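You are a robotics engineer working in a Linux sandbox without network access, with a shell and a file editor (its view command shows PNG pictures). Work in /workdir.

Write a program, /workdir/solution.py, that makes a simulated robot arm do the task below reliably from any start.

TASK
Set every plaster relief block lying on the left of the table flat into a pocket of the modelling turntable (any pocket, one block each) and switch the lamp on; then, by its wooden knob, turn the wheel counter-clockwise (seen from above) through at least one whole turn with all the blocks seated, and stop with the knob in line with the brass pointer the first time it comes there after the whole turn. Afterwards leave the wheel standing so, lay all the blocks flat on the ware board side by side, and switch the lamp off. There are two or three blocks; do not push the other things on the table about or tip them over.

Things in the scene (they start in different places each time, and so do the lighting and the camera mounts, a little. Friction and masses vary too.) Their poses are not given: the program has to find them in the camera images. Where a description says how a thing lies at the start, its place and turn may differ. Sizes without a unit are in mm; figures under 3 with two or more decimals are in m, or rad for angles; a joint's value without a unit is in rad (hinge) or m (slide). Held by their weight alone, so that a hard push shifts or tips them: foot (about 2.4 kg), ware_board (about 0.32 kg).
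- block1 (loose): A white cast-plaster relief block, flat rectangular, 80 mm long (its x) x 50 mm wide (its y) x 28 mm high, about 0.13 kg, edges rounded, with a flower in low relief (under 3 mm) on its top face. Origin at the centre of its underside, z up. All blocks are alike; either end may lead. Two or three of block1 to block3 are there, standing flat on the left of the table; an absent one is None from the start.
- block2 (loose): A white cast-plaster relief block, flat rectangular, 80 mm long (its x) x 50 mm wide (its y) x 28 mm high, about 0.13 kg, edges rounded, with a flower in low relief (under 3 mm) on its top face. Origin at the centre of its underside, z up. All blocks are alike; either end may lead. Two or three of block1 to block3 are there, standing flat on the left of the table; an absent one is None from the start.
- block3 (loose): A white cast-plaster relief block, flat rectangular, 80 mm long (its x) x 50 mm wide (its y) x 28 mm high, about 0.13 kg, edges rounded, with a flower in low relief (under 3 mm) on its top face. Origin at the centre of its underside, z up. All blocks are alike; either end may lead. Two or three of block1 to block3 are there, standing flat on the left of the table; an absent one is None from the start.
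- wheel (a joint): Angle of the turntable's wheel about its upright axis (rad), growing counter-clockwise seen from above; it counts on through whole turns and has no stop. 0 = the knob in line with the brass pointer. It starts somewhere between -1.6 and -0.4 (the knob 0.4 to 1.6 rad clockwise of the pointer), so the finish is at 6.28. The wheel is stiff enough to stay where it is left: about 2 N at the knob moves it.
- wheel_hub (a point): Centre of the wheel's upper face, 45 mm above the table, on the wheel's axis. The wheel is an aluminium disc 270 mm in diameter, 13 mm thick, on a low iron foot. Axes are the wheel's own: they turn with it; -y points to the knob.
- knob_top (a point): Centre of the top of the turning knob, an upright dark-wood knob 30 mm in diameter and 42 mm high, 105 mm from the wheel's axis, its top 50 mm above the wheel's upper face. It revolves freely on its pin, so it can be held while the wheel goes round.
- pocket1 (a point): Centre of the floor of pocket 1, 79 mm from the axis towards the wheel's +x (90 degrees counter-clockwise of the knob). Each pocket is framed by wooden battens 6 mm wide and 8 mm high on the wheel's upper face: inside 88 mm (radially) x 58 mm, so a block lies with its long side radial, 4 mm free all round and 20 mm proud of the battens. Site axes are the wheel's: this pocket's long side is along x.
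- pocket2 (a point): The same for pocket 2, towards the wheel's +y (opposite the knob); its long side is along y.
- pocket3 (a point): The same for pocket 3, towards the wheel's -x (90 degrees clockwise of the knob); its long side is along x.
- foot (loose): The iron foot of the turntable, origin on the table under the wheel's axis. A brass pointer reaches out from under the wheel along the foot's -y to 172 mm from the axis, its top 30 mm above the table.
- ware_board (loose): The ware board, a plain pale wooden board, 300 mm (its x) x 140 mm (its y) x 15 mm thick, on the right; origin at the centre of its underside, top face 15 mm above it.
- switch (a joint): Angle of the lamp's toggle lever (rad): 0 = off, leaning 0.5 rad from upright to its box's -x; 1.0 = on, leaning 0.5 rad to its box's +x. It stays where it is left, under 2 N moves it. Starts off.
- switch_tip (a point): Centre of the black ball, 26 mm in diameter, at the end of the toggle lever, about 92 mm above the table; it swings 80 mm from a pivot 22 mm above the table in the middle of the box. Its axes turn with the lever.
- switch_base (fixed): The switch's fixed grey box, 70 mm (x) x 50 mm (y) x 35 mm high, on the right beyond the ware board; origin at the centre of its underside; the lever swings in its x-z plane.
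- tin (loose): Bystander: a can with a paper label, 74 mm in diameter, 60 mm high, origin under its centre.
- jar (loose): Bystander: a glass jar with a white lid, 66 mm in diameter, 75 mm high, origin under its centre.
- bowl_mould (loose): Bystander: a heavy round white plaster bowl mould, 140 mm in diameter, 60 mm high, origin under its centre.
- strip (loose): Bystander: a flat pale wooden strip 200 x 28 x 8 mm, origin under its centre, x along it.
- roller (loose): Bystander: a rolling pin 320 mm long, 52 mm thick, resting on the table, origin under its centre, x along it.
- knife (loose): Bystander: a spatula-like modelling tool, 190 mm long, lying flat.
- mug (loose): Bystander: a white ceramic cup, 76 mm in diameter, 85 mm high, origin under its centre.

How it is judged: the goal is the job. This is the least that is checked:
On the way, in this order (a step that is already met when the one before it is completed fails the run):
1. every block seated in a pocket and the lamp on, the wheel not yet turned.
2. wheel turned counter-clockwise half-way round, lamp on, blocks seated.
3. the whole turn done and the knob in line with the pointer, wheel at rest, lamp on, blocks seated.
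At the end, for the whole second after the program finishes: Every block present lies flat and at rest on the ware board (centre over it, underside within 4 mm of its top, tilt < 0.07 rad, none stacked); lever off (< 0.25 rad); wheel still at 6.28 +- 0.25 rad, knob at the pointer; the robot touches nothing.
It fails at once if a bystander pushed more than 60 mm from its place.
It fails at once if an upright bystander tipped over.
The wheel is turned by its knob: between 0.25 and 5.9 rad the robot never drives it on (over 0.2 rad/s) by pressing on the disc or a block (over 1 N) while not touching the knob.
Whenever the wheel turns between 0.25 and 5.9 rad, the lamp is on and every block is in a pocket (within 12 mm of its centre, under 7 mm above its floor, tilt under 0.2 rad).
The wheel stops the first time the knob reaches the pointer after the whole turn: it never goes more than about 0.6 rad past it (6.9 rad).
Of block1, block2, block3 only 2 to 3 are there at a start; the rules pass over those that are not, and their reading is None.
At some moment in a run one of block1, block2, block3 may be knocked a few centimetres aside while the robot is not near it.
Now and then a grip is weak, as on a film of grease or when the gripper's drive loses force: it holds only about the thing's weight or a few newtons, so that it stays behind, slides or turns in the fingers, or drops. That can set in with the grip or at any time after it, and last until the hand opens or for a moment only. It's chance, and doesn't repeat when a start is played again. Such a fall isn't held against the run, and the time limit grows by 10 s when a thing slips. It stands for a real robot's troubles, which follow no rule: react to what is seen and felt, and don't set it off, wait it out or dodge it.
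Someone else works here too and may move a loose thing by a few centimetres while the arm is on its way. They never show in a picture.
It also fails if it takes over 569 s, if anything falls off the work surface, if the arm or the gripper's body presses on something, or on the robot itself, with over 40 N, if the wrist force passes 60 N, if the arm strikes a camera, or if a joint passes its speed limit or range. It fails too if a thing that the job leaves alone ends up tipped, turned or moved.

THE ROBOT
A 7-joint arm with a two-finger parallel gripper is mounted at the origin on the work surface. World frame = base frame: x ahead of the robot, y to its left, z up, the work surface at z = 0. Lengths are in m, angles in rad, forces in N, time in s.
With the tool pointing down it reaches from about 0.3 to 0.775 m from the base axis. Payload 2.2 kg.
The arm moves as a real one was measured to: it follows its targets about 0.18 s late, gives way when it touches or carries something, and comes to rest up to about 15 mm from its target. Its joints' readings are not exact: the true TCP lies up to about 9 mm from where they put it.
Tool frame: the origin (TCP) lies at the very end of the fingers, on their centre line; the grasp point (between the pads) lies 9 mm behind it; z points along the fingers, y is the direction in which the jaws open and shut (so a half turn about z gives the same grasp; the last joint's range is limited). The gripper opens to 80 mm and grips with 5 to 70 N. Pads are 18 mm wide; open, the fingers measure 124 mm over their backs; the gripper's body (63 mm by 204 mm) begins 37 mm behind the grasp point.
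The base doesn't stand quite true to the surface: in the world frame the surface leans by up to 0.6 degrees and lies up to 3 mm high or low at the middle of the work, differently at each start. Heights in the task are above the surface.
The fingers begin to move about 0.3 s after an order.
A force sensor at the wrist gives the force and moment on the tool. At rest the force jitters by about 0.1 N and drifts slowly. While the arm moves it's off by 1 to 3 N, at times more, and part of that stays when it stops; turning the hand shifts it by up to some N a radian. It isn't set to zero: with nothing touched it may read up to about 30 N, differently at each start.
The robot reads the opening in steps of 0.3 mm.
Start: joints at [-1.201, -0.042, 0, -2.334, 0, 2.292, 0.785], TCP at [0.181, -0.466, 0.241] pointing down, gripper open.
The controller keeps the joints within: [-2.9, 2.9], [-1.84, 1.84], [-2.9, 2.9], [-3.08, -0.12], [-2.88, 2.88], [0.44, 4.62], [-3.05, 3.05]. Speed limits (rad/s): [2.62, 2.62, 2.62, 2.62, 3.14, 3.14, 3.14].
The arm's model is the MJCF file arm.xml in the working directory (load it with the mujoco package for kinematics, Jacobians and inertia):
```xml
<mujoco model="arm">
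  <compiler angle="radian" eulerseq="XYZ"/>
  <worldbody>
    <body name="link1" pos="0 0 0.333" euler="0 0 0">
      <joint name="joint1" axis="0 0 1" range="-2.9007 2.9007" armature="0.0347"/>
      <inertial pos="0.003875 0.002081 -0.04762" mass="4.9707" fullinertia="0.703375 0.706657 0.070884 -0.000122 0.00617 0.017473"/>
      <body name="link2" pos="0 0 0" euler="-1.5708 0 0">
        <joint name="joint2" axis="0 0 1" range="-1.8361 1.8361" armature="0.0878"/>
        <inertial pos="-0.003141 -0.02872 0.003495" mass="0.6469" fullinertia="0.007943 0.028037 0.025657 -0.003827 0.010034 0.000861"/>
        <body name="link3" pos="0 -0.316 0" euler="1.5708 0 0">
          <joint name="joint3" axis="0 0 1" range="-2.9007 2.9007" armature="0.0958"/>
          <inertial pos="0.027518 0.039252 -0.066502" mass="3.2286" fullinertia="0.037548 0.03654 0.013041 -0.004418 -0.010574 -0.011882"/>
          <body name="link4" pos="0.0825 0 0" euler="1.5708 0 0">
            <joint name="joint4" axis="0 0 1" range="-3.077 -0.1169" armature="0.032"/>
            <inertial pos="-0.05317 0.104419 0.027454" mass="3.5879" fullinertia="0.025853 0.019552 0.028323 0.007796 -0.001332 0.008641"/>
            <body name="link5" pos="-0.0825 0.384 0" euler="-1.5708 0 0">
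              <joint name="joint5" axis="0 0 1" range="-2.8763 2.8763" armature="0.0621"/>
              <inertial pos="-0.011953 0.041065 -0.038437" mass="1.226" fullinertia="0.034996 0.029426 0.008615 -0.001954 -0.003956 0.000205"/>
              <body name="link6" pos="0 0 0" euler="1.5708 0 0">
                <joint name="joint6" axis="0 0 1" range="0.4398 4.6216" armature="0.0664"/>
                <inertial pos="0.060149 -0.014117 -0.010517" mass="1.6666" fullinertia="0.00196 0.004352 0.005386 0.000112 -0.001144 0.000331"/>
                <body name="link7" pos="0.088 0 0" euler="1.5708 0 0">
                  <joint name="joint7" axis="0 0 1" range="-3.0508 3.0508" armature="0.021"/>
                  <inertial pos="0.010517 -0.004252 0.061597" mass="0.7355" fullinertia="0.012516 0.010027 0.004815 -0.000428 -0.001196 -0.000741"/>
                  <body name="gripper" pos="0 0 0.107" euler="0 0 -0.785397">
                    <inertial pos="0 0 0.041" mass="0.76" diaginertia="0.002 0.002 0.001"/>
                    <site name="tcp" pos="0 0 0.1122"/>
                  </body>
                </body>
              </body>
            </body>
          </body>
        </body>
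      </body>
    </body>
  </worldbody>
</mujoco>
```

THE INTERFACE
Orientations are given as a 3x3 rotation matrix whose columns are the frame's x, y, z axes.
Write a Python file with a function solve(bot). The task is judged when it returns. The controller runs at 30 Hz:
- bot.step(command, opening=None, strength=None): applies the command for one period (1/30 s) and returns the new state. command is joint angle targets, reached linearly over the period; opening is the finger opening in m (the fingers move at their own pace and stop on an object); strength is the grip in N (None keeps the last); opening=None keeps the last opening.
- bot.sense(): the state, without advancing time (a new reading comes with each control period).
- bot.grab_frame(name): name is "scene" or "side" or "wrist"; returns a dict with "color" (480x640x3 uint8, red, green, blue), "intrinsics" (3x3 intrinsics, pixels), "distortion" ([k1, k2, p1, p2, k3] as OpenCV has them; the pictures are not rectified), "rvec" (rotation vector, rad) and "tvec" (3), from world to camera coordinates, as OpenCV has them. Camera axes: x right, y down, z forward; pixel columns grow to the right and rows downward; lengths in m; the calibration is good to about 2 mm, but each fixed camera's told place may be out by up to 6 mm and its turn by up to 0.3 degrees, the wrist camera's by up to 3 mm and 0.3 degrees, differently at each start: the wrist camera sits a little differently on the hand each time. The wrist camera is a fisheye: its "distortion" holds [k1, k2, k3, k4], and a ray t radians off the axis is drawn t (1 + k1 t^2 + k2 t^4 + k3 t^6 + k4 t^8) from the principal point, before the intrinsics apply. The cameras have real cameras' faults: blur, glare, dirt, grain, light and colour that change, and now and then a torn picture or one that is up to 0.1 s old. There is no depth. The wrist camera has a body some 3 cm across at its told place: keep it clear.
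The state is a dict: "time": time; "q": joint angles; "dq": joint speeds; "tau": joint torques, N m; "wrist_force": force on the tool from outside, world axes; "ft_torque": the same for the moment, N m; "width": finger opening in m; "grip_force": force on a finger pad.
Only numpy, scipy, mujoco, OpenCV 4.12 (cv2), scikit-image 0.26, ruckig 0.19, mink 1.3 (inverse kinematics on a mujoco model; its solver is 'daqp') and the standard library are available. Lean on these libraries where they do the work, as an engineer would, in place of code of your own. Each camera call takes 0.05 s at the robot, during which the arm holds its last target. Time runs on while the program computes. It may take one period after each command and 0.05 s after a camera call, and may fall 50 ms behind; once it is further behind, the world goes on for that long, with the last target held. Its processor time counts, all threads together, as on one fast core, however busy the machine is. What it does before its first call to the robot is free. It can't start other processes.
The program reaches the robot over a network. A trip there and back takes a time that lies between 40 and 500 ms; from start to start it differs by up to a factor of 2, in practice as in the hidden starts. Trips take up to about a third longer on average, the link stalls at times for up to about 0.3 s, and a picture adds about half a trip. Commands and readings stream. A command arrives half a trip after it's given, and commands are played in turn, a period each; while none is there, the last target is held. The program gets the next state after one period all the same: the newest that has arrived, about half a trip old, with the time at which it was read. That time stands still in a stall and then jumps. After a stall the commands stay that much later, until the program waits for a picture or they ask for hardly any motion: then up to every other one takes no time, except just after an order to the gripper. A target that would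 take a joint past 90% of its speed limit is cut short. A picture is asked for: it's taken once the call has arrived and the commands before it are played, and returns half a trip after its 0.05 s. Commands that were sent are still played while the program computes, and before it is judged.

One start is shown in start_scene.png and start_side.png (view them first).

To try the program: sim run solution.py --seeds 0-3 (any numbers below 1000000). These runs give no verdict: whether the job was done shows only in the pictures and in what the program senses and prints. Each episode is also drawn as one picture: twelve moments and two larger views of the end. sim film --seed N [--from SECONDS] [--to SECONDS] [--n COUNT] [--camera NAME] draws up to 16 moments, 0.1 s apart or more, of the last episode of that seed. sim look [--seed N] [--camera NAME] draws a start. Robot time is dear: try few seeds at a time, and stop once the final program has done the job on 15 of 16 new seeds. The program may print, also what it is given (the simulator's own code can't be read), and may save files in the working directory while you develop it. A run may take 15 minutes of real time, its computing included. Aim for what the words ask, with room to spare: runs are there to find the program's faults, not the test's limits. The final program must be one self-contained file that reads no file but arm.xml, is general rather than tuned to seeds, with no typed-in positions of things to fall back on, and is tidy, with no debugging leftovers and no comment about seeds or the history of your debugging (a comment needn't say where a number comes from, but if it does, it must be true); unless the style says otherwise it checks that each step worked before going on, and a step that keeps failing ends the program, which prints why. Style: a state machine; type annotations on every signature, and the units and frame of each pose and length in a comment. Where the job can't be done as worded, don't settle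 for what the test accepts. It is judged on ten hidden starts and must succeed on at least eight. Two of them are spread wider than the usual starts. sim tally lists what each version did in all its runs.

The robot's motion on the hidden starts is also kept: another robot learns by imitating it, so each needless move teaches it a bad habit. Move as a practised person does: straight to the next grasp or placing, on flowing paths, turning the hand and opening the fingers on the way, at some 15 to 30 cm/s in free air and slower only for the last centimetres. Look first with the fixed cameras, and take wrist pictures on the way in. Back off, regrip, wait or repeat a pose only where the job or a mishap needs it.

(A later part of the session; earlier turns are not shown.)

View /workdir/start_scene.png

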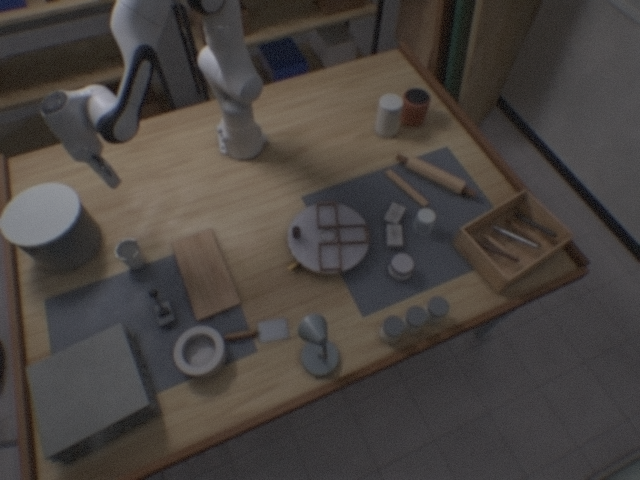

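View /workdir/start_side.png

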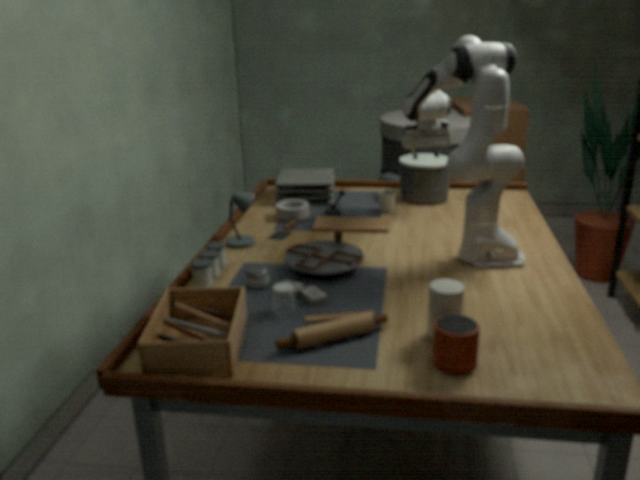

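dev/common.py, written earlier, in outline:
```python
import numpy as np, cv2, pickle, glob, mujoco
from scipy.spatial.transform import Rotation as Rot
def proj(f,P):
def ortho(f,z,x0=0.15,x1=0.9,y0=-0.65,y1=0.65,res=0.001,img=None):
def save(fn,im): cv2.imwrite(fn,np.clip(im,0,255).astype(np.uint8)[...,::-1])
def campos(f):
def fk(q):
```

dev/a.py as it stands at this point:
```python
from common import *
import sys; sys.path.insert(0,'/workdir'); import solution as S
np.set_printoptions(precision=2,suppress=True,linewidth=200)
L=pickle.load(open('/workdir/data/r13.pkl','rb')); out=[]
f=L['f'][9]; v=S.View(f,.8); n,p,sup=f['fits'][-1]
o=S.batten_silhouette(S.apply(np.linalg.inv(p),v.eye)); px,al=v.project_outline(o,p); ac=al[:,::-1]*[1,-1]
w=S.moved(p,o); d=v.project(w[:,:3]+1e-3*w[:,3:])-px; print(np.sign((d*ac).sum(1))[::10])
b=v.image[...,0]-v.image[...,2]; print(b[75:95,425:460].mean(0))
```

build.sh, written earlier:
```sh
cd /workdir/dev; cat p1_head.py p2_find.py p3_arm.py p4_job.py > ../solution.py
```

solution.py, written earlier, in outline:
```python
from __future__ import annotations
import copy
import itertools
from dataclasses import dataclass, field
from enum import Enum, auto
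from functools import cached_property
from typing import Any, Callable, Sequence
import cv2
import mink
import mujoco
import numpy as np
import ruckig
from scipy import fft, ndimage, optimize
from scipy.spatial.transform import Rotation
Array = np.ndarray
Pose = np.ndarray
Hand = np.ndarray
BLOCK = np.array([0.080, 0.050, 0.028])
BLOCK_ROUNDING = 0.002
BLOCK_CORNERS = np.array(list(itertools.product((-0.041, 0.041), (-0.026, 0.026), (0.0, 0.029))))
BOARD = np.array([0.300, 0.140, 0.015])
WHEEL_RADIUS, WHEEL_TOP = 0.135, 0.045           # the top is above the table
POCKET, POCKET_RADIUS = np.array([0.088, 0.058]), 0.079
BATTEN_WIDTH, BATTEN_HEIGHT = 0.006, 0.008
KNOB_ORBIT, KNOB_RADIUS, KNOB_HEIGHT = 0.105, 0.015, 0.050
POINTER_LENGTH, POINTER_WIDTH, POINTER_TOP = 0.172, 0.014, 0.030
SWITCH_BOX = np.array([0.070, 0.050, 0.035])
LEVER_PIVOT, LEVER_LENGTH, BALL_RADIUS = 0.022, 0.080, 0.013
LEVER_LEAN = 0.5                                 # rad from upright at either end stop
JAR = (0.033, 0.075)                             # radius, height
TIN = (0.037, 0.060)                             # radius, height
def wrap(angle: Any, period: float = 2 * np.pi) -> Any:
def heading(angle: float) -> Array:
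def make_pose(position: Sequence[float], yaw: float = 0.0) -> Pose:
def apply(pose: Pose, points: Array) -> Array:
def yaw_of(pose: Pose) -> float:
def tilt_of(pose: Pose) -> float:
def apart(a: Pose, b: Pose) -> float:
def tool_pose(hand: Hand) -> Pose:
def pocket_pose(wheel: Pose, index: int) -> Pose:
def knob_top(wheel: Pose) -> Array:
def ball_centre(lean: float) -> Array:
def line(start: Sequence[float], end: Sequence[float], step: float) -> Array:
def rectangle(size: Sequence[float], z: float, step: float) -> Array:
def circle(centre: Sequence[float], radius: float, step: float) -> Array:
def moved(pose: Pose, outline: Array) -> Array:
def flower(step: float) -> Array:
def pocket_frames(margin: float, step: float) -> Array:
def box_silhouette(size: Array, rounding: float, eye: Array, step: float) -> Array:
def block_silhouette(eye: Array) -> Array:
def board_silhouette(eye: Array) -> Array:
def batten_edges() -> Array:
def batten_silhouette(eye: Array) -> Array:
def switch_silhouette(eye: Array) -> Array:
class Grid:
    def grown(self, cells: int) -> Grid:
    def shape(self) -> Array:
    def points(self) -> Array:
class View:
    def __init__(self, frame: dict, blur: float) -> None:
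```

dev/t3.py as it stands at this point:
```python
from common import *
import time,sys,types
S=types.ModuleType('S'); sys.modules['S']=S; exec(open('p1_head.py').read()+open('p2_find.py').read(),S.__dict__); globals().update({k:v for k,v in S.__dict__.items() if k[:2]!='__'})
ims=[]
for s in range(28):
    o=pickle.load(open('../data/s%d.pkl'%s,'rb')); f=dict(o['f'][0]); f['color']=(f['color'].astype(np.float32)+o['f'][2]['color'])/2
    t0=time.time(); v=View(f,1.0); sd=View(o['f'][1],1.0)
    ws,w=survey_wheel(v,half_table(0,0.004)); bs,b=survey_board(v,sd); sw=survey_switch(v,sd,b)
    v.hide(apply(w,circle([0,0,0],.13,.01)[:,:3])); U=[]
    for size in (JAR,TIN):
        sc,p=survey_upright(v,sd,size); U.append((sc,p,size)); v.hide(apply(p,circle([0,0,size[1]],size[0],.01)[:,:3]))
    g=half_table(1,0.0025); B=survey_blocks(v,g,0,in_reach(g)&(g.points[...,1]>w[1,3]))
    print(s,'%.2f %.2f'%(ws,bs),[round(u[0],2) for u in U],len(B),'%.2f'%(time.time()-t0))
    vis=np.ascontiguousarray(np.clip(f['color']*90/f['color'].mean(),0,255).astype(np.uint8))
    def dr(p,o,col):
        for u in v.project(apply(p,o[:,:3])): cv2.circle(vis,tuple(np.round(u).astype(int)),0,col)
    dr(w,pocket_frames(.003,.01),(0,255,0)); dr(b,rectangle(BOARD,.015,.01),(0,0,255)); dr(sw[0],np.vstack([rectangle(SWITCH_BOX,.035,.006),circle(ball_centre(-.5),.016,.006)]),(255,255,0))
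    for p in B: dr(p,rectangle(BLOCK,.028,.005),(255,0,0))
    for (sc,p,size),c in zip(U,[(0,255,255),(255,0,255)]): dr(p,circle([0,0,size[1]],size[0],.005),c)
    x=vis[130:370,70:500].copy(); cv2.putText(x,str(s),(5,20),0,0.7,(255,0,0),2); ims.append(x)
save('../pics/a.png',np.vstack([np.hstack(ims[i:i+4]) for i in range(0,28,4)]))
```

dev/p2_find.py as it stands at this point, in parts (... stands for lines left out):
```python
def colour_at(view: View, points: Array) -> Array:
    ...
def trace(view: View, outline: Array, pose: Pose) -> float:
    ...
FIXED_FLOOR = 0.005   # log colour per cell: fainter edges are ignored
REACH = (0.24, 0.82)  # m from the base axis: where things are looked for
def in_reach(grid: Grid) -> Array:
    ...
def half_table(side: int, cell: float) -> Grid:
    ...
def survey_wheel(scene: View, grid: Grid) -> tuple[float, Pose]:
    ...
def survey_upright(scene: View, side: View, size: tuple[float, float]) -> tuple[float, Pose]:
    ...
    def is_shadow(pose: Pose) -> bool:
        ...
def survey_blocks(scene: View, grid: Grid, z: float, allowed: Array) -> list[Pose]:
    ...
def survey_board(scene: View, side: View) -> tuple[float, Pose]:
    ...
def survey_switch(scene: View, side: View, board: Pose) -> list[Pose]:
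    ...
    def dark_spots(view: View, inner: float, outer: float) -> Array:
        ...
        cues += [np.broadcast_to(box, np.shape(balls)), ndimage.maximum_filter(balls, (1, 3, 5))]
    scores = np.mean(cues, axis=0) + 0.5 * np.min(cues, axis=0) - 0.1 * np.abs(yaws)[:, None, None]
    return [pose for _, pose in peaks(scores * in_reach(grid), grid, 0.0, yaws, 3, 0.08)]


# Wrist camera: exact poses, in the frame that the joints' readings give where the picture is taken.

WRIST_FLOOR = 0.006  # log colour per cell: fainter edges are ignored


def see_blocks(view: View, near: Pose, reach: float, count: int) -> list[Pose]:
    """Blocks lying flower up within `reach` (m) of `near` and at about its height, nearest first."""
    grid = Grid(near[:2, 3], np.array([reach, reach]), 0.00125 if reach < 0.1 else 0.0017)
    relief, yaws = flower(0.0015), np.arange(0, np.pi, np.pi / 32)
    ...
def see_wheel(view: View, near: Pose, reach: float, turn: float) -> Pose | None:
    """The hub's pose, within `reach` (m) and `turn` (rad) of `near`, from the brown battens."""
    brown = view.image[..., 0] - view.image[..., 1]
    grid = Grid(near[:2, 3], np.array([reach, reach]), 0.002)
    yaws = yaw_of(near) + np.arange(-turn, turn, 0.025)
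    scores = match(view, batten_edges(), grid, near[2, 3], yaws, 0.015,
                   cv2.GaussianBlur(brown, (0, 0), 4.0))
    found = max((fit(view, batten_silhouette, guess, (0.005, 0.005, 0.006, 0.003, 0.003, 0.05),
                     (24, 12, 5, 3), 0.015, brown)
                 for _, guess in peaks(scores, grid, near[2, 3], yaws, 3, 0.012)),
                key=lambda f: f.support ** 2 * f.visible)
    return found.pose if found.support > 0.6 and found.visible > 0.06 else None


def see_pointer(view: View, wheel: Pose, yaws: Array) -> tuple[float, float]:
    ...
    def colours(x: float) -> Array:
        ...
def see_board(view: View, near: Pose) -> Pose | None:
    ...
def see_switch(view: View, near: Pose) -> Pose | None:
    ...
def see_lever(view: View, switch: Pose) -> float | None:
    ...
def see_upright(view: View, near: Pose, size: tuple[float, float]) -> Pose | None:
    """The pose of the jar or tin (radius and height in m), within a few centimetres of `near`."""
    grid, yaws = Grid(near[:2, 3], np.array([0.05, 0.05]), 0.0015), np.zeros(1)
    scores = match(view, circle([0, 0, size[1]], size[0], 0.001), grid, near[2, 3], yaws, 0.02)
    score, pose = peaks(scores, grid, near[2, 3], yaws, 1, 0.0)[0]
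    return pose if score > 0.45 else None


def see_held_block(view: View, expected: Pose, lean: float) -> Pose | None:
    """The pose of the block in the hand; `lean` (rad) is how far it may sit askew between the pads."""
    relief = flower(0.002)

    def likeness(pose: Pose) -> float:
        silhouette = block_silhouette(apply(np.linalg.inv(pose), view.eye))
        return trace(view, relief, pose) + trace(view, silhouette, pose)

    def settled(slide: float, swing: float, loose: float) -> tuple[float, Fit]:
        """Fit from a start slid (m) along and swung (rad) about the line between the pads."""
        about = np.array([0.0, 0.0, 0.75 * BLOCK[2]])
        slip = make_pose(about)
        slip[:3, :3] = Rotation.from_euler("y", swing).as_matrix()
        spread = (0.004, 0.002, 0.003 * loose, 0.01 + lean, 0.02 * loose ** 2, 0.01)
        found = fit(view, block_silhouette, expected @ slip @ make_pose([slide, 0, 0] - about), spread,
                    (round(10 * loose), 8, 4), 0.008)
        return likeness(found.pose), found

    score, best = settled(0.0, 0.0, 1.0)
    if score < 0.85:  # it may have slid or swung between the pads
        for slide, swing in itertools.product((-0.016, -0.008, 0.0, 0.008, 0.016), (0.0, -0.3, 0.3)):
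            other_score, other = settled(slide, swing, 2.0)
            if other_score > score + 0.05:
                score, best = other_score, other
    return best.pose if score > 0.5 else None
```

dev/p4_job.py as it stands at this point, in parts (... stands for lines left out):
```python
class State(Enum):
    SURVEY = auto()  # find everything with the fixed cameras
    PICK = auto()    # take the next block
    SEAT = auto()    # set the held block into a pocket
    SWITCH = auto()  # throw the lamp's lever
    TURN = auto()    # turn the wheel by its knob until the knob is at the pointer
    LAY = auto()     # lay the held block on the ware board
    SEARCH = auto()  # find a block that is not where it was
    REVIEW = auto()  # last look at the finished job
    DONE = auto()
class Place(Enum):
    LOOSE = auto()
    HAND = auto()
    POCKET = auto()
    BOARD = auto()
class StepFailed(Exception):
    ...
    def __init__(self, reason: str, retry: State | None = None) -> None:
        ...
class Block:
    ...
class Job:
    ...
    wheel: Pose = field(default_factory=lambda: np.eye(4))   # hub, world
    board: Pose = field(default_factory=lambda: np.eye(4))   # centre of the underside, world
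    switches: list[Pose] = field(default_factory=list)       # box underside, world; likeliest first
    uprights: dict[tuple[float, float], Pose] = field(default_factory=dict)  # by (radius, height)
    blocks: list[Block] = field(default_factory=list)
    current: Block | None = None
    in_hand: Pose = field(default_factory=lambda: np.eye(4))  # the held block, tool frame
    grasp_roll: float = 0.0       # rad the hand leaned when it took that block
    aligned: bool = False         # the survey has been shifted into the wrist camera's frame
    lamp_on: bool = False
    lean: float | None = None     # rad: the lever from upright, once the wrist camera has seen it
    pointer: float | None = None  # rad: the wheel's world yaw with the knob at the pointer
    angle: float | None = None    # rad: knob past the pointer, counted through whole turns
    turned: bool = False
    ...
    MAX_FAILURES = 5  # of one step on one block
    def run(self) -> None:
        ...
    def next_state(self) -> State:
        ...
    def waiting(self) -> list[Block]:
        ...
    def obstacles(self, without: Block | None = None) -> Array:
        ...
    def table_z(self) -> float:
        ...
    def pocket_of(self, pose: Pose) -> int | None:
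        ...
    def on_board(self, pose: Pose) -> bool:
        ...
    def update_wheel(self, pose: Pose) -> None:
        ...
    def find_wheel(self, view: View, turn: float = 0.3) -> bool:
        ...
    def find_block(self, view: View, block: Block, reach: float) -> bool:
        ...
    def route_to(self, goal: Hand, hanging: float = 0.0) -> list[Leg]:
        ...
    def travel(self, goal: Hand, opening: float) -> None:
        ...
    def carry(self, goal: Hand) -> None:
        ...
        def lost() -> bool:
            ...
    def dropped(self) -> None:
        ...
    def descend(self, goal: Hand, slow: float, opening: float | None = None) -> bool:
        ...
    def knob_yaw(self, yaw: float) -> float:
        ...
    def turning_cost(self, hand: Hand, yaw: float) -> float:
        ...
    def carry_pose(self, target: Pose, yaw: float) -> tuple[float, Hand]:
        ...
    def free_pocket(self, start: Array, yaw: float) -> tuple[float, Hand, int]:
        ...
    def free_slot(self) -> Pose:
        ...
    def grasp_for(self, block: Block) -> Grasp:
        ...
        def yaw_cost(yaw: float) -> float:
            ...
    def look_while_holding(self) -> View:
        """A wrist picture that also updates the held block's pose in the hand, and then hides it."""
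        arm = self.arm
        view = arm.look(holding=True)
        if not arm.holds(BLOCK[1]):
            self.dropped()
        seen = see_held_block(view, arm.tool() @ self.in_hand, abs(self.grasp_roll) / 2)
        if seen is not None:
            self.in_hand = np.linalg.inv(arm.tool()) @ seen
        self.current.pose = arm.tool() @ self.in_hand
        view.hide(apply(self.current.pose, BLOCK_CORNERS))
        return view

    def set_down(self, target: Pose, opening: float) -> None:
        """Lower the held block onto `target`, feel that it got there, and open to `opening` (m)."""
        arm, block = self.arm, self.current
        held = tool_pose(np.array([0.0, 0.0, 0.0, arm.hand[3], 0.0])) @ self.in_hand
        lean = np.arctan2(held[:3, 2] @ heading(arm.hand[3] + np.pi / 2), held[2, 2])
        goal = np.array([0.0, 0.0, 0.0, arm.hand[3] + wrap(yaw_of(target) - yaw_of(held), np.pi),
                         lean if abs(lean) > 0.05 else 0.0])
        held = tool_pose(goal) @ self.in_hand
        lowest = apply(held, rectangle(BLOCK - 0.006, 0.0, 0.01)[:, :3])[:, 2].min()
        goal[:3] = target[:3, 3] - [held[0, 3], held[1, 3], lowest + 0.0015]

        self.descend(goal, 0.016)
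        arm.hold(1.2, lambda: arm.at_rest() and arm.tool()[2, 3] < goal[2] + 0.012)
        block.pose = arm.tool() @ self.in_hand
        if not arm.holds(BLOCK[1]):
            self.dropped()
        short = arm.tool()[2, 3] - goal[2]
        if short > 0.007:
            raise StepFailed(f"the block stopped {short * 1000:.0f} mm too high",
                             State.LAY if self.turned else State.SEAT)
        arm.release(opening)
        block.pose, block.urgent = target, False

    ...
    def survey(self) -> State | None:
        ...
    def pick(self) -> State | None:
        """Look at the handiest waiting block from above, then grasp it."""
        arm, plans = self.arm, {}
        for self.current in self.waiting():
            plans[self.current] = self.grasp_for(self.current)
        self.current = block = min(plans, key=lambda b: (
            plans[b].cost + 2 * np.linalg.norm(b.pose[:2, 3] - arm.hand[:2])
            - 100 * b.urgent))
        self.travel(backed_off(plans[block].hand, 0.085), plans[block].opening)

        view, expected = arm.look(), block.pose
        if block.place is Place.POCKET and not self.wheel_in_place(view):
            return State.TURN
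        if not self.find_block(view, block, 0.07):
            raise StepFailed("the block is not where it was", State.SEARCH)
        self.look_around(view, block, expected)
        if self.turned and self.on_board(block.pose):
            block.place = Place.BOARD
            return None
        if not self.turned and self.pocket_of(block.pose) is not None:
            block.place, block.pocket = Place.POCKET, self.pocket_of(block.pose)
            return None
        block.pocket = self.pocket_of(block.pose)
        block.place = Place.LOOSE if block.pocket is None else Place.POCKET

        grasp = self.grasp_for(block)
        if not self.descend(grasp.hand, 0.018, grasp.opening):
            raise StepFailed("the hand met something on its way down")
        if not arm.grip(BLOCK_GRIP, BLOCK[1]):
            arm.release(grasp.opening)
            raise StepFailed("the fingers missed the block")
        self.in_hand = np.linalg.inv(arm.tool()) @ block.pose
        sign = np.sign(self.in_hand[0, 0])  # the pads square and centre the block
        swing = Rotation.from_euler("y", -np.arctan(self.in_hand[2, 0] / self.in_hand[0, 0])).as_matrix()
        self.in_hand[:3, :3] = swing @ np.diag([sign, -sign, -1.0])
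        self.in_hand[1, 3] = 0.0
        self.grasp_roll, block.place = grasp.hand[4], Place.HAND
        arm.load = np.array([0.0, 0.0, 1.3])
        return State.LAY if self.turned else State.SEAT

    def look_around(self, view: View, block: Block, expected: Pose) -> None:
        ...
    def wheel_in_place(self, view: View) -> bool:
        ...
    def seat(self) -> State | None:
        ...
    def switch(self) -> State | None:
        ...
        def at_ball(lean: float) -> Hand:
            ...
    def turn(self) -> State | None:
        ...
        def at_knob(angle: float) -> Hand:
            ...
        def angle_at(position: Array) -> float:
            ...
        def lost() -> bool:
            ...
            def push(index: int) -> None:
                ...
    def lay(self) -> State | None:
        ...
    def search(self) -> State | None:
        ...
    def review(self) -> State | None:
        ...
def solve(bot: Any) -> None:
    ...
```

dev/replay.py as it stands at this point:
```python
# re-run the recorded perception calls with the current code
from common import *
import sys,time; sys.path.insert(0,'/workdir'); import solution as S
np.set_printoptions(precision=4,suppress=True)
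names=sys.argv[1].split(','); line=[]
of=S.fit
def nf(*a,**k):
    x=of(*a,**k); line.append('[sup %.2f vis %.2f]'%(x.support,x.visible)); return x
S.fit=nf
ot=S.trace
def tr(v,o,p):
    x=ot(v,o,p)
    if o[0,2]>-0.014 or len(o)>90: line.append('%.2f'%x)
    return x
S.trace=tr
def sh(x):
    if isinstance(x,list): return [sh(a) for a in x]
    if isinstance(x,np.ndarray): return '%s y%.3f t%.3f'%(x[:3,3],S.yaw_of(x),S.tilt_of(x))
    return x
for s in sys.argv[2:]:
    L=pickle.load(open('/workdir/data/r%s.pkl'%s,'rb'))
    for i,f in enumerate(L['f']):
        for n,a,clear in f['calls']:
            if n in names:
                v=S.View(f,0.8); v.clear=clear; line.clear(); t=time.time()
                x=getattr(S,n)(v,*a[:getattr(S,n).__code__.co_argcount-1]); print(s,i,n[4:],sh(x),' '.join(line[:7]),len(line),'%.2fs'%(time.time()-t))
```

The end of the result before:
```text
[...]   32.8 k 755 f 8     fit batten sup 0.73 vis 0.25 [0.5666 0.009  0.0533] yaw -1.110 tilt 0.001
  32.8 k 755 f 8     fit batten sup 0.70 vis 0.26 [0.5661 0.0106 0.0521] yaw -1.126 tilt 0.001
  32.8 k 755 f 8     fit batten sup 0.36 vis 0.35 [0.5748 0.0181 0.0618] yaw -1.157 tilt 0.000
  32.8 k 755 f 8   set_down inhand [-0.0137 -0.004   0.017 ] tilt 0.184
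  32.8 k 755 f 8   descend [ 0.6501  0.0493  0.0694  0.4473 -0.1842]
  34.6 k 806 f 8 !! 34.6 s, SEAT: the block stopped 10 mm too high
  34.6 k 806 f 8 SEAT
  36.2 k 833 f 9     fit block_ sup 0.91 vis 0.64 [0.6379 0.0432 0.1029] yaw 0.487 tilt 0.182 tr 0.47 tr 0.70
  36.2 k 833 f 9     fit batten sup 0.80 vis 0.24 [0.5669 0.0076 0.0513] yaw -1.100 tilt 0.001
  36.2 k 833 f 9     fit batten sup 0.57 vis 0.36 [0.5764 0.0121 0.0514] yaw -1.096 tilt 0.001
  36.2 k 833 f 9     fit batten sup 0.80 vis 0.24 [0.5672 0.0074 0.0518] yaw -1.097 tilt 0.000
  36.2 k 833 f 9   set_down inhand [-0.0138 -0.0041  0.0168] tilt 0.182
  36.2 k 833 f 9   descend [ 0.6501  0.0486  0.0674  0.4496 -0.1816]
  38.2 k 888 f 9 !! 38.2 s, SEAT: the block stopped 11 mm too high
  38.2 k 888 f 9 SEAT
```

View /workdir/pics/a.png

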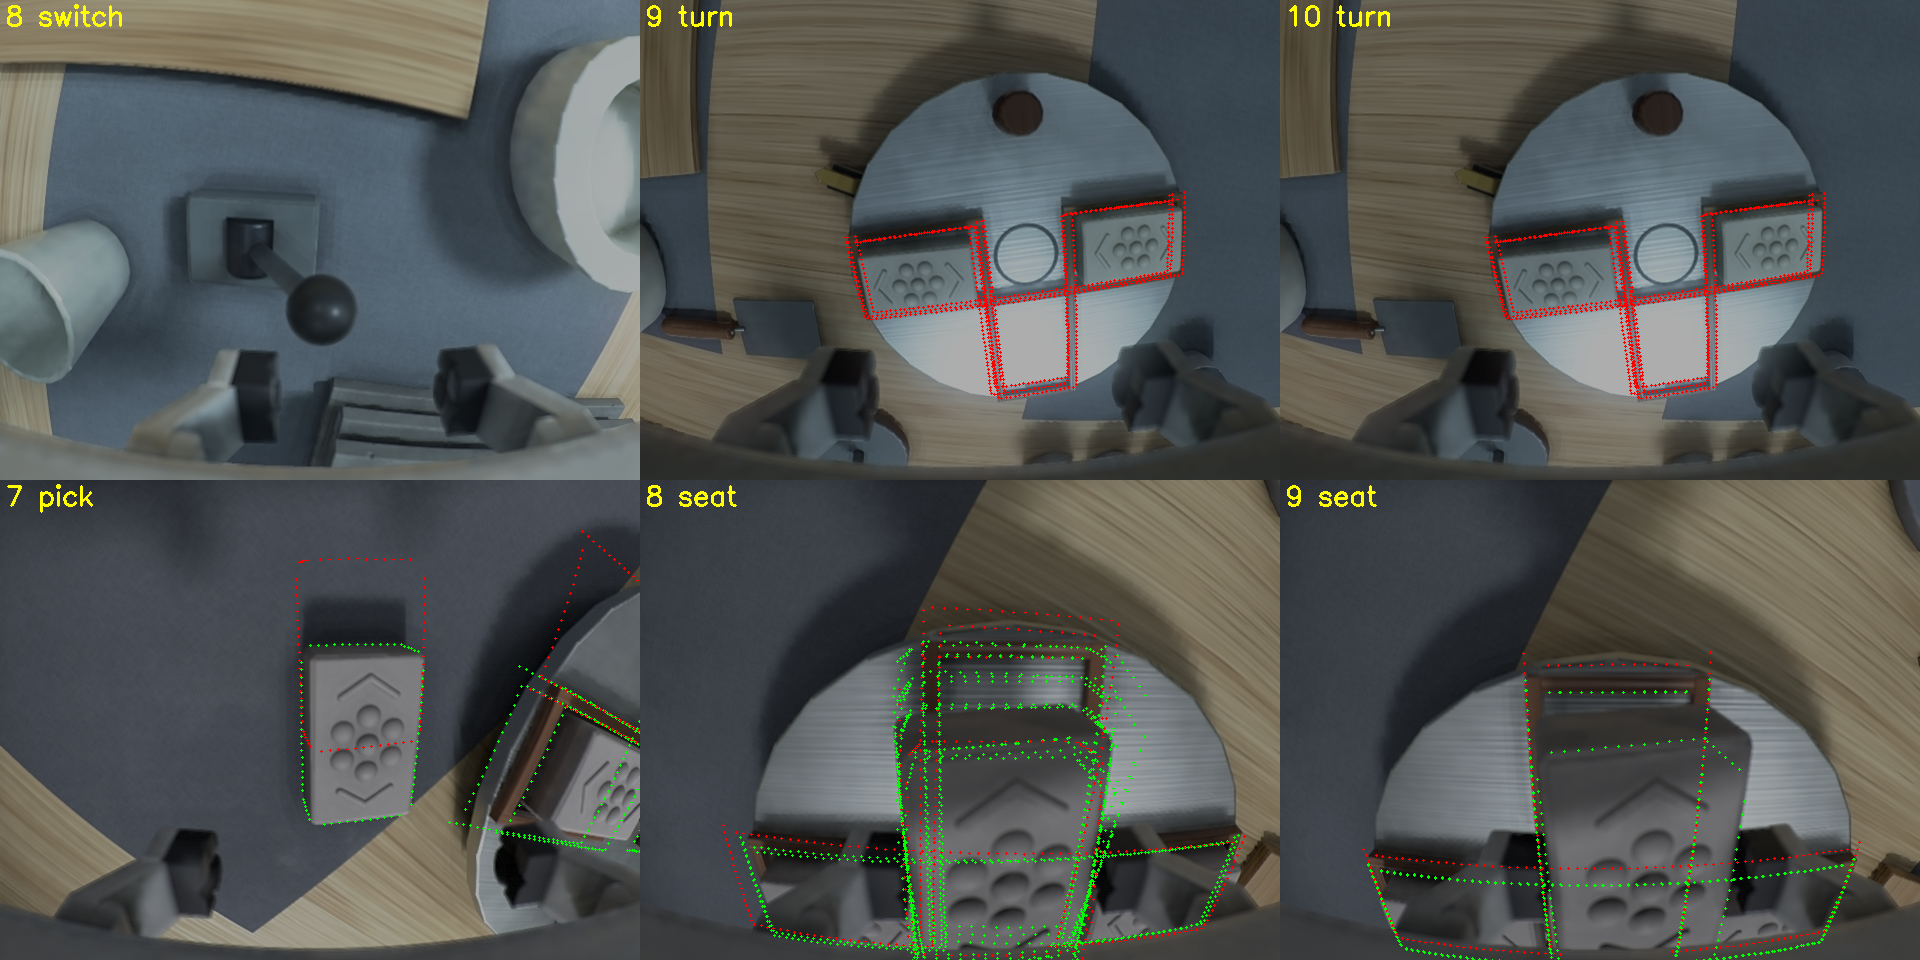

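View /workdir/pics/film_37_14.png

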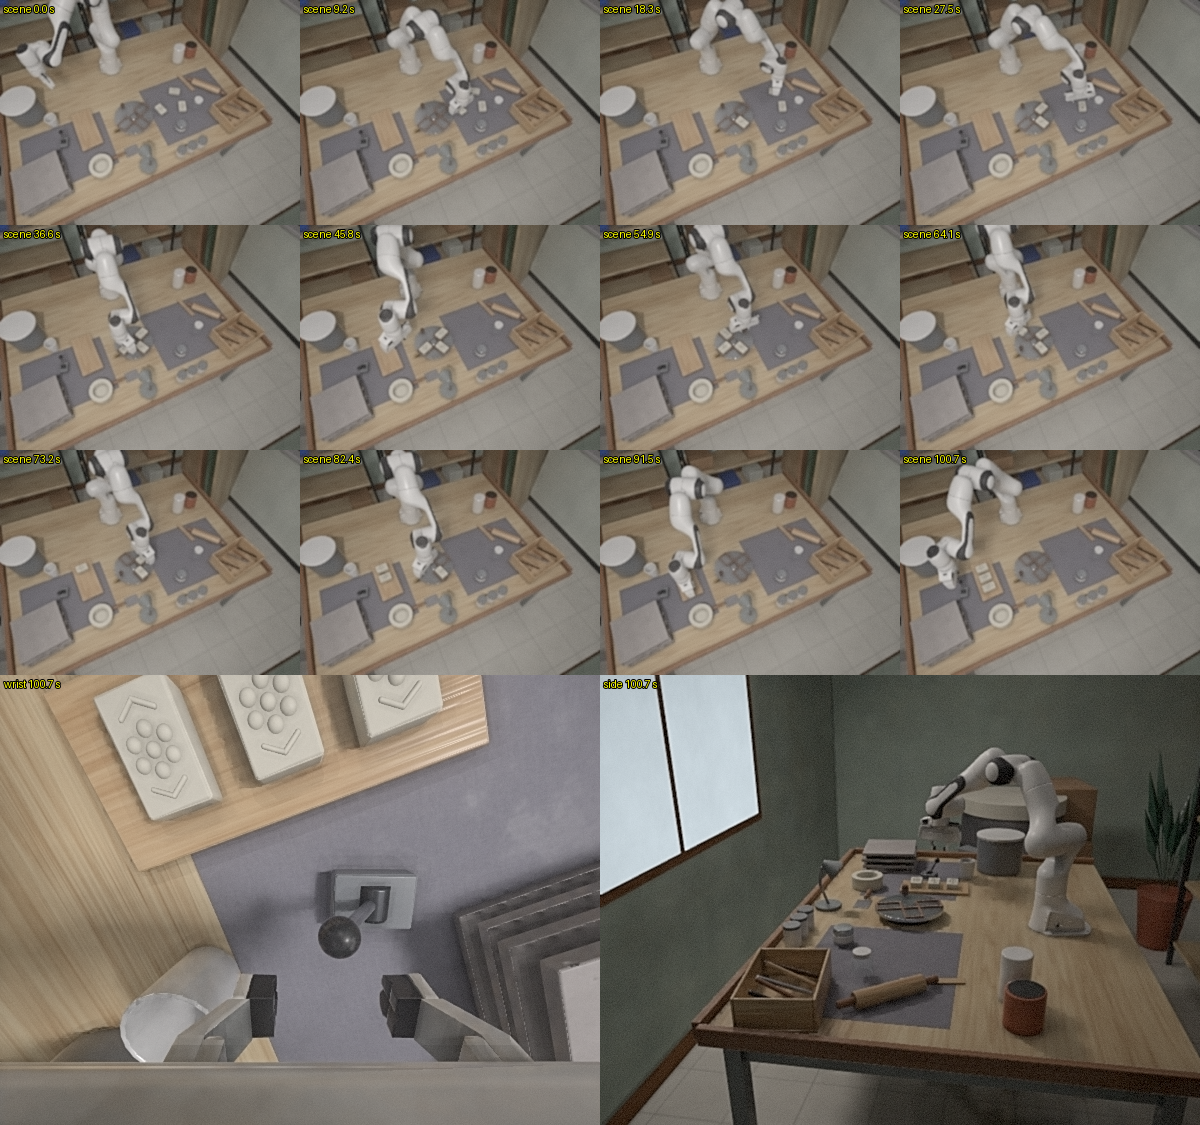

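```bash
cd /workdir/dev; cat > ed.py <<'E'
class F:
    def __init__(s,fn): s.fn=fn; s.s=open('/workdir/dev/'+fn).read()
    def rep(s,a,b):
        assert a in s.s,a
        s.s=s.s.replace(a,b); return s
    def cut(s,a,b,new=''):
        i=s.s.index(a); j=s.s.index(b,i) if b else len(s.s); s.s=s.s[:i]+new+s.s[j:]; return s
    def __enter__(s): return s
    def __exit__(s,t,*a):
        if t is None: open('/workdir/dev/'+s.fn,'w').write(s.s)
E
python - <<'E'
from ed import F
with F('p2_find.py') as f:
    f.rep('expected: Pose, lean: float) -> Pose | None:\n    """The pose of the block in the hand; `lean` (rad) is how far it may sit askew between the pads."""','expected: Pose) -> Pose | None:\n    """The pose of the block in the hand, whose pads keep it square but may let it slide or swing."""').rep("0.01 + lean","0.01")
    f.rep("    brown = view.image[..., 0] - view.image[..., 1]\n","    brown = view.image @ np.float32([1.0, -1.0 + W2, -W1-W2])\n").rep("(24, 12, 5, 3), 0.015, brown","(24, 12, 5, 3), CT, brown").rep("WRIST_FLOOR = 0.006","import os\nW1,W2,CT=eval(os.environ.get('P','0,0,0.015'))\nWRIST_FLOOR = 0.006")
with F('p4_job.py') as f:
    f.rep(", abs(self.grasp_roll) / 2)",")").rep("self.grasp_roll, block.place = grasp.hand[4], Place.HAND","block.place = Place.HAND").cut("    grasp_roll: float","    aligned")
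    f.cut("        lean = np.arctan2(held","        held = tool_pose(goal)","        goal = np.array([0.0, 0.0, 0.0, arm.hand[3] + wrap(yaw_of(target) - yaw_of(held), np.pi), 0.0])\n")
E
sh build.sh; cat > st2.py <<'E'
from common import *
import sys,time; sys.path.insert(0,'/workdir'); import solution as S
rng=np.random.default_rng(0); fits=[]
of=S.fit
def nf(*a,**k):
    x=of(*a,**k); fits.append(x); return x
S.fit=nf; out=[]
for s in sys.argv[1:]:
    L=pickle.load(open('/workdir/data/r%s.pkl'%s,'rb')); seen=set()
    for i,f in enumerate(L['f']):
        for n,a,clear in f['calls']:
            if n=='see_wheel' and i not in seen and not (s=='7' and i>9) and not (s=='20' and i>9):
                seen.add(i); v=S.View(f,0.8); v.clear=clear; R=[]; U=[]
                for k in range(4):
                    p=a[0]@S.make_pose(rng.uniform(-1,1,3)*[.025,.025,.005]*(k>0),rng.uniform(-.08,.08)*(k>0)); fits.clear()
                    S.see_wheel(v,p,*a[1:]); b=max(fits,key=lambda f:f.support**2*f.visible); R.append(1e3*np.r_[b.pose[:3,3],S.yaw_of(b.pose)*.08]); U.append(b.support)
                out.append((min(U),np.ptp(R,axis=0).max(),s,i,f['tag'],round(b.visible,2)))
print('low',[(round(o[0],2),)+o[2:] for o in sorted(out)[:5]]); print('spread',[(round(float(o[1]),1),)+o[2:] for o in sorted(out,key=lambda o:-o[1])[:5]], len(out))
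E
for P in 0,0,0.015 0,0,0.007 0.15,0,0.012 0.3,0,0.015; do (P=$P OMP_NUM_THREADS=1 python st2.py 7 13 14 17 20 26 | sed "s/^/$P /") & done; wait; python replay.py see_held_block 20 14 26 7
```

```text
0,0,0.007 low [(0.61, '7', 9, 'turn', 0.79), (0.7, '20', 8, 'seat', 0.25), (0.76, '13', 24, 'pick', 0.56), (0.77, '7', 4, 'seat', 0.39), (0.77, '14', 4, 'seat', 0.27)]
0,0,0.007 spread [(6.0, '20', 7, 'pick', 0.19), (2.9, '13', 22, 'pick', 0.48), (2.8, '13', 19, 'turn', 0.7), (1.6, '13', 26, 'pick', 0.43), (1.5, '13', 3, 'pick', 0.15)] 44
0.3,0,0.015 low [(0.62, '13', 9, 'seat', 0.23), (0.69, '13', 13, 'seat', 0.32), (0.72, '14', 12, 'pick', 0.64), (0.72, '26', 6, 'seat', 0.14), (0.75, '20', 7, 'pick', 0.21)]
0.3,0,0.015 spread [(21.4, '20', 7, 'pick', 0.21), (18.1, '13', 3, 'pick', 0.19), (16.9, '13', 13, 'seat', 0.32), (12.0, '17', 19, 'pick', 0.63), (10.5, '13', 9, 'seat', 0.23)] 44
0,0,0.015 low [(0.55, '7', 9, 'turn', 0.79), (0.68, '20', 8, 'seat', 0.25), (0.73, '14', 4, 'seat', 0.27), (0.75, '13', 24, 'pick', 0.56), (0.76, '7', 4, 'seat', 0.39)]
0,0,0.015 spread [(5.9, '20', 7, 'pick', 0.19), (2.3, '13', 3, 'pick', 0.15), (1.7, '13', 26, 'pick', 0.43), (0.8, '26', 6, 'seat', 0.14), (0.6, '20', 8, 'seat', 0.25)] 44
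0.15,0,0.012 low [(0.56, '14', 4, 'seat', 0.42), (0.6, '20', 7, 'pick', 0.27), (0.66, '14', 12, 'pick', 0.64), (0.72, '7', 9, 'turn', 0.79), (0.76, '17', 19, 'pick', 0.52)]
0.15,0,0.012 spread [(25.1, '20', 7, 'pick', 0.27), (9.5, '14', 4, 'seat', 0.42), (7.2, '17', 19, 'pick', 0.52), (2.6, '13', 24, 'pick', 0.56), (2.5, '13', 9, 'seat', 0.21)] 44
20 4 held_block [0.5259 0.0805 0.1004] y2.045 t0.010 [sup 0.93 vis 0.60] 0.49 0.78 3 0.02s
20 6 held_block [ 0.6009 -0.0649  0.1085] y2.048 t0.007 [sup 0.93 vis 0.59] 0.52 0.68 3 0.01s
20 8 held_block [0.6312 0.0523 0.1023] y0.473 t0.006 [sup 0.79 vis 0.73] 0.20 0.67 3 0.01s
20 9 held_block [0.6379 0.0432 0.1029] y0.487 t0.184 [sup 0.90 vis 0.64] 0.47 0.70 3 0.01s
20 10 held_block [0.6371 0.0433 0.0988] y0.499 t0.178 [sup 0.92 vis 0.64] 0.50 0.72 3 0.02s
20 11 held_block [0.6379 0.0427 0.0994] y0.499 t0.173 [sup 0.91 vis 0.64] 0.49 0.70 3 0.02s
20 12 held_block [0.6376 0.0424 0.0999] y0.500 t0.176 [sup 0.94 vis 0.64] 0.49 0.70 3 0.01s
14 4 held_block [0.613  0.0066 0.0957] y0.347 t0.032 [sup 0.91 vis 0.71] 0.48 0.85 3 0.02s
14 6 held_block [0.5043 0.0486 0.0973] y1.992 t0.019 [sup 0.86 vis 0.72] 0.56 0.70 3 0.02s
14 8 held_block [ 0.5681 -0.0897  0.0923] y2.003 t0.066 [sup 0.81 vis 0.75] 0.15 0.63 [sup 0.73 vis 0.61] -0.03 0.35 [sup 0.58 vis 0.69] 48 0.17s
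14 13 held_block [ 0.3838 -0.3456  0.112 ] y1.603 t0.037 [sup 0.85 vis 0.71] 0.44 0.69 3 0.02s
14 15 held_block [ 0.467  -0.3534  0.1197] y1.578 t0.005 [sup 0.80 vis 0.68] 0.49 0.67 3 0.02s
14 17 held_block [ 0.5488 -0.3521  0.1202] y1.599 t0.025 [sup 0.83 vis 0.62] 0.44 0.67 3 0.02s
26 4 held_block [0.4605 0.0983 0.0993] y2.702 t0.001 [sup 0.91 vis 0.70] 0.56 0.77 3 0.02s
26 6 held_block [0.5651 0.1295 0.0987] y1.082 t0.008 [sup 0.86 vis 0.69] 0.58 0.76 3 0.02s
26 11 held_block [ 0.4074 -0.2216  0.1146] y-1.626 t0.008 [sup 0.88 vis 0.73] 0.44 0.63 3 0.02s
26 13 held_block [ 0.4871 -0.24    0.1203] y1.565 t0.007 [sup 0.87 vis 0.71] 0.39 0.67 3 0.02s
7 4 held_block [0.6014 0.1446 0.099 ] y1.809 t0.011 [sup 0.82 vis 0.71] 0.57 0.69 3 0.02s
7 6 held_block [ 0.6385 -0.0094  0.1026] y1.801 t0.036 [sup 0.87 vis 0.84] 0.56 0.71 3 0.02s
```

```bash
cd /workdir/dev; cat > a.py <<'E'
from common import *
import sys; sys.path.insert(0,'/workdir'); import solution as S
out=[]
for s,i in ((20,8),(20,9),(14,8),(17,10)):
    L=pickle.load(open('/workdir/data/r%d.pkl'%s,'rb')); f=L['f'][i]; v=S.View(f,.8)
    n,a,clear=[c for c in f['calls'] if c[0]=='see_held_block'][0]; v.clear=clear; p=S.see_held_block(v,a[0])
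    im=np.ascontiguousarray(np.clip(cv2.resize(f['color'][150:480,180:540]*1.6,None,fx=2.5,fy=2.5,interpolation=cv2.INTER_CUBIC),0,255).astype(np.uint8))
    for u in v.project(S.apply(p,np.vstack([S.flower(.002),S.block_silhouette(S.apply(np.linalg.inv(p),v.eye))])[:,:3])): cv2.circle(im,tuple(np.round((u-[180,150])*2.5+.75).astype(int)),1,(0,255,0),-1)
    out.append(im); print(f['s']['width'], S.Rotation.from_matrix(fk(f['s']['q'])[1]).as_euler('ZYX'))
save('../pics/a.png',np.vstack([np.hstack(out[:2]),np.hstack(out[2:])]))
L=pickle.load(open('/workdir/data/r20.pkl','rb')); np.set_printoptions(precision=4,suppress=True,linewidth=160)
for k in range(835,890,5): l=L['log'][k]; p,R=fk(l[2]['q']); print(k,l[1],p,S.Rotation.from_matrix(R).as_euler('ZYX'),l[2]['wrist_force']-L['log'][835][2]['wrist_force'])
E
python a.py
```

View /workdir/pics/a.png

```text
0.050204 [4.59551724e-01 1.25419572e-03 3.13730647e+00]
0.050204 [4.65814734e-01 6.38302885e-04 3.14122580e+00]
0.050820000000000004 [ 1.98355655 -0.00639168  3.14056661]
0.050512 [-3.02304441 -0.00375695  3.1334627 ]
835 [ 0.6513  0.0468  0.1183  0.4606 -0.0038] [0.652  0.0458 0.1197] [0.4659 0.0006 3.1412] [0. 0. 0.]
840 [ 0.6496  0.0502  0.118   0.4569 -0.0626] [0.652  0.0458 0.1196] [0.4658 0.0006 3.1413] [0.3795 0.1627 0.267 ]
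845 [ 0.647   0.0552  0.1176  0.4514 -0.1517] [0.652  0.0458 0.1197] [0.4659 0.0006 3.1412] [ 0.2123 -0.1352  0.2671]
850 [ 0.6462  0.0566  0.1159  0.4496 -0.1815] [0.652  0.046  0.1196] [0.4659 0.0008 3.1406] [ 0.1478 -0.5682  0.4695]
855 [ 0.6472  0.0545  0.1033  0.4496 -0.1816] [0.651  0.0496 0.1184] [ 0.4578 -0.0012  3.0819] [ 0.3962 -0.0205  0.9937]
860 [ 0.6484  0.052   0.0878  0.4496 -0.1816] [0.6471 0.0577 0.1166] [ 0.4502 -0.0017  2.9953] [-0.5007  0.692   0.4161]
865 [ 0.6492  0.0503  0.0777  0.4496 -0.1816] [0.6458 0.0595 0.1163] [ 0.445  -0.0013  2.9604] [0.4288 0.4605 0.3903]
870 [ 0.65    0.0488  0.0689  0.4496 -0.1816] [0.6459 0.057  0.1083] [ 0.4433 -0.0019  2.9619] [-0.0482  0.1054  0.549 ]
875 [ 0.6501  0.0486  0.0674  0.4496 -0.1816] [0.6479 0.053  0.0883] [ 0.4456 -0.001   2.9638] [-0.2915 -0.1837  0.7797]
880 [ 0.6501  0.0486  0.0674  0.4496 -0.1816] [0.649  0.0513 0.0796] [ 0.446  -0.0005  2.9641] [-1.2396  0.7178  2.3151]
885 [ 0.6501  0.0486  0.0674  0.4496 -0.1816] [0.652  0.0504 0.0781] [ 0.4463 -0.0071  2.9593] [-2.5105  0.6165  7.1575]
```

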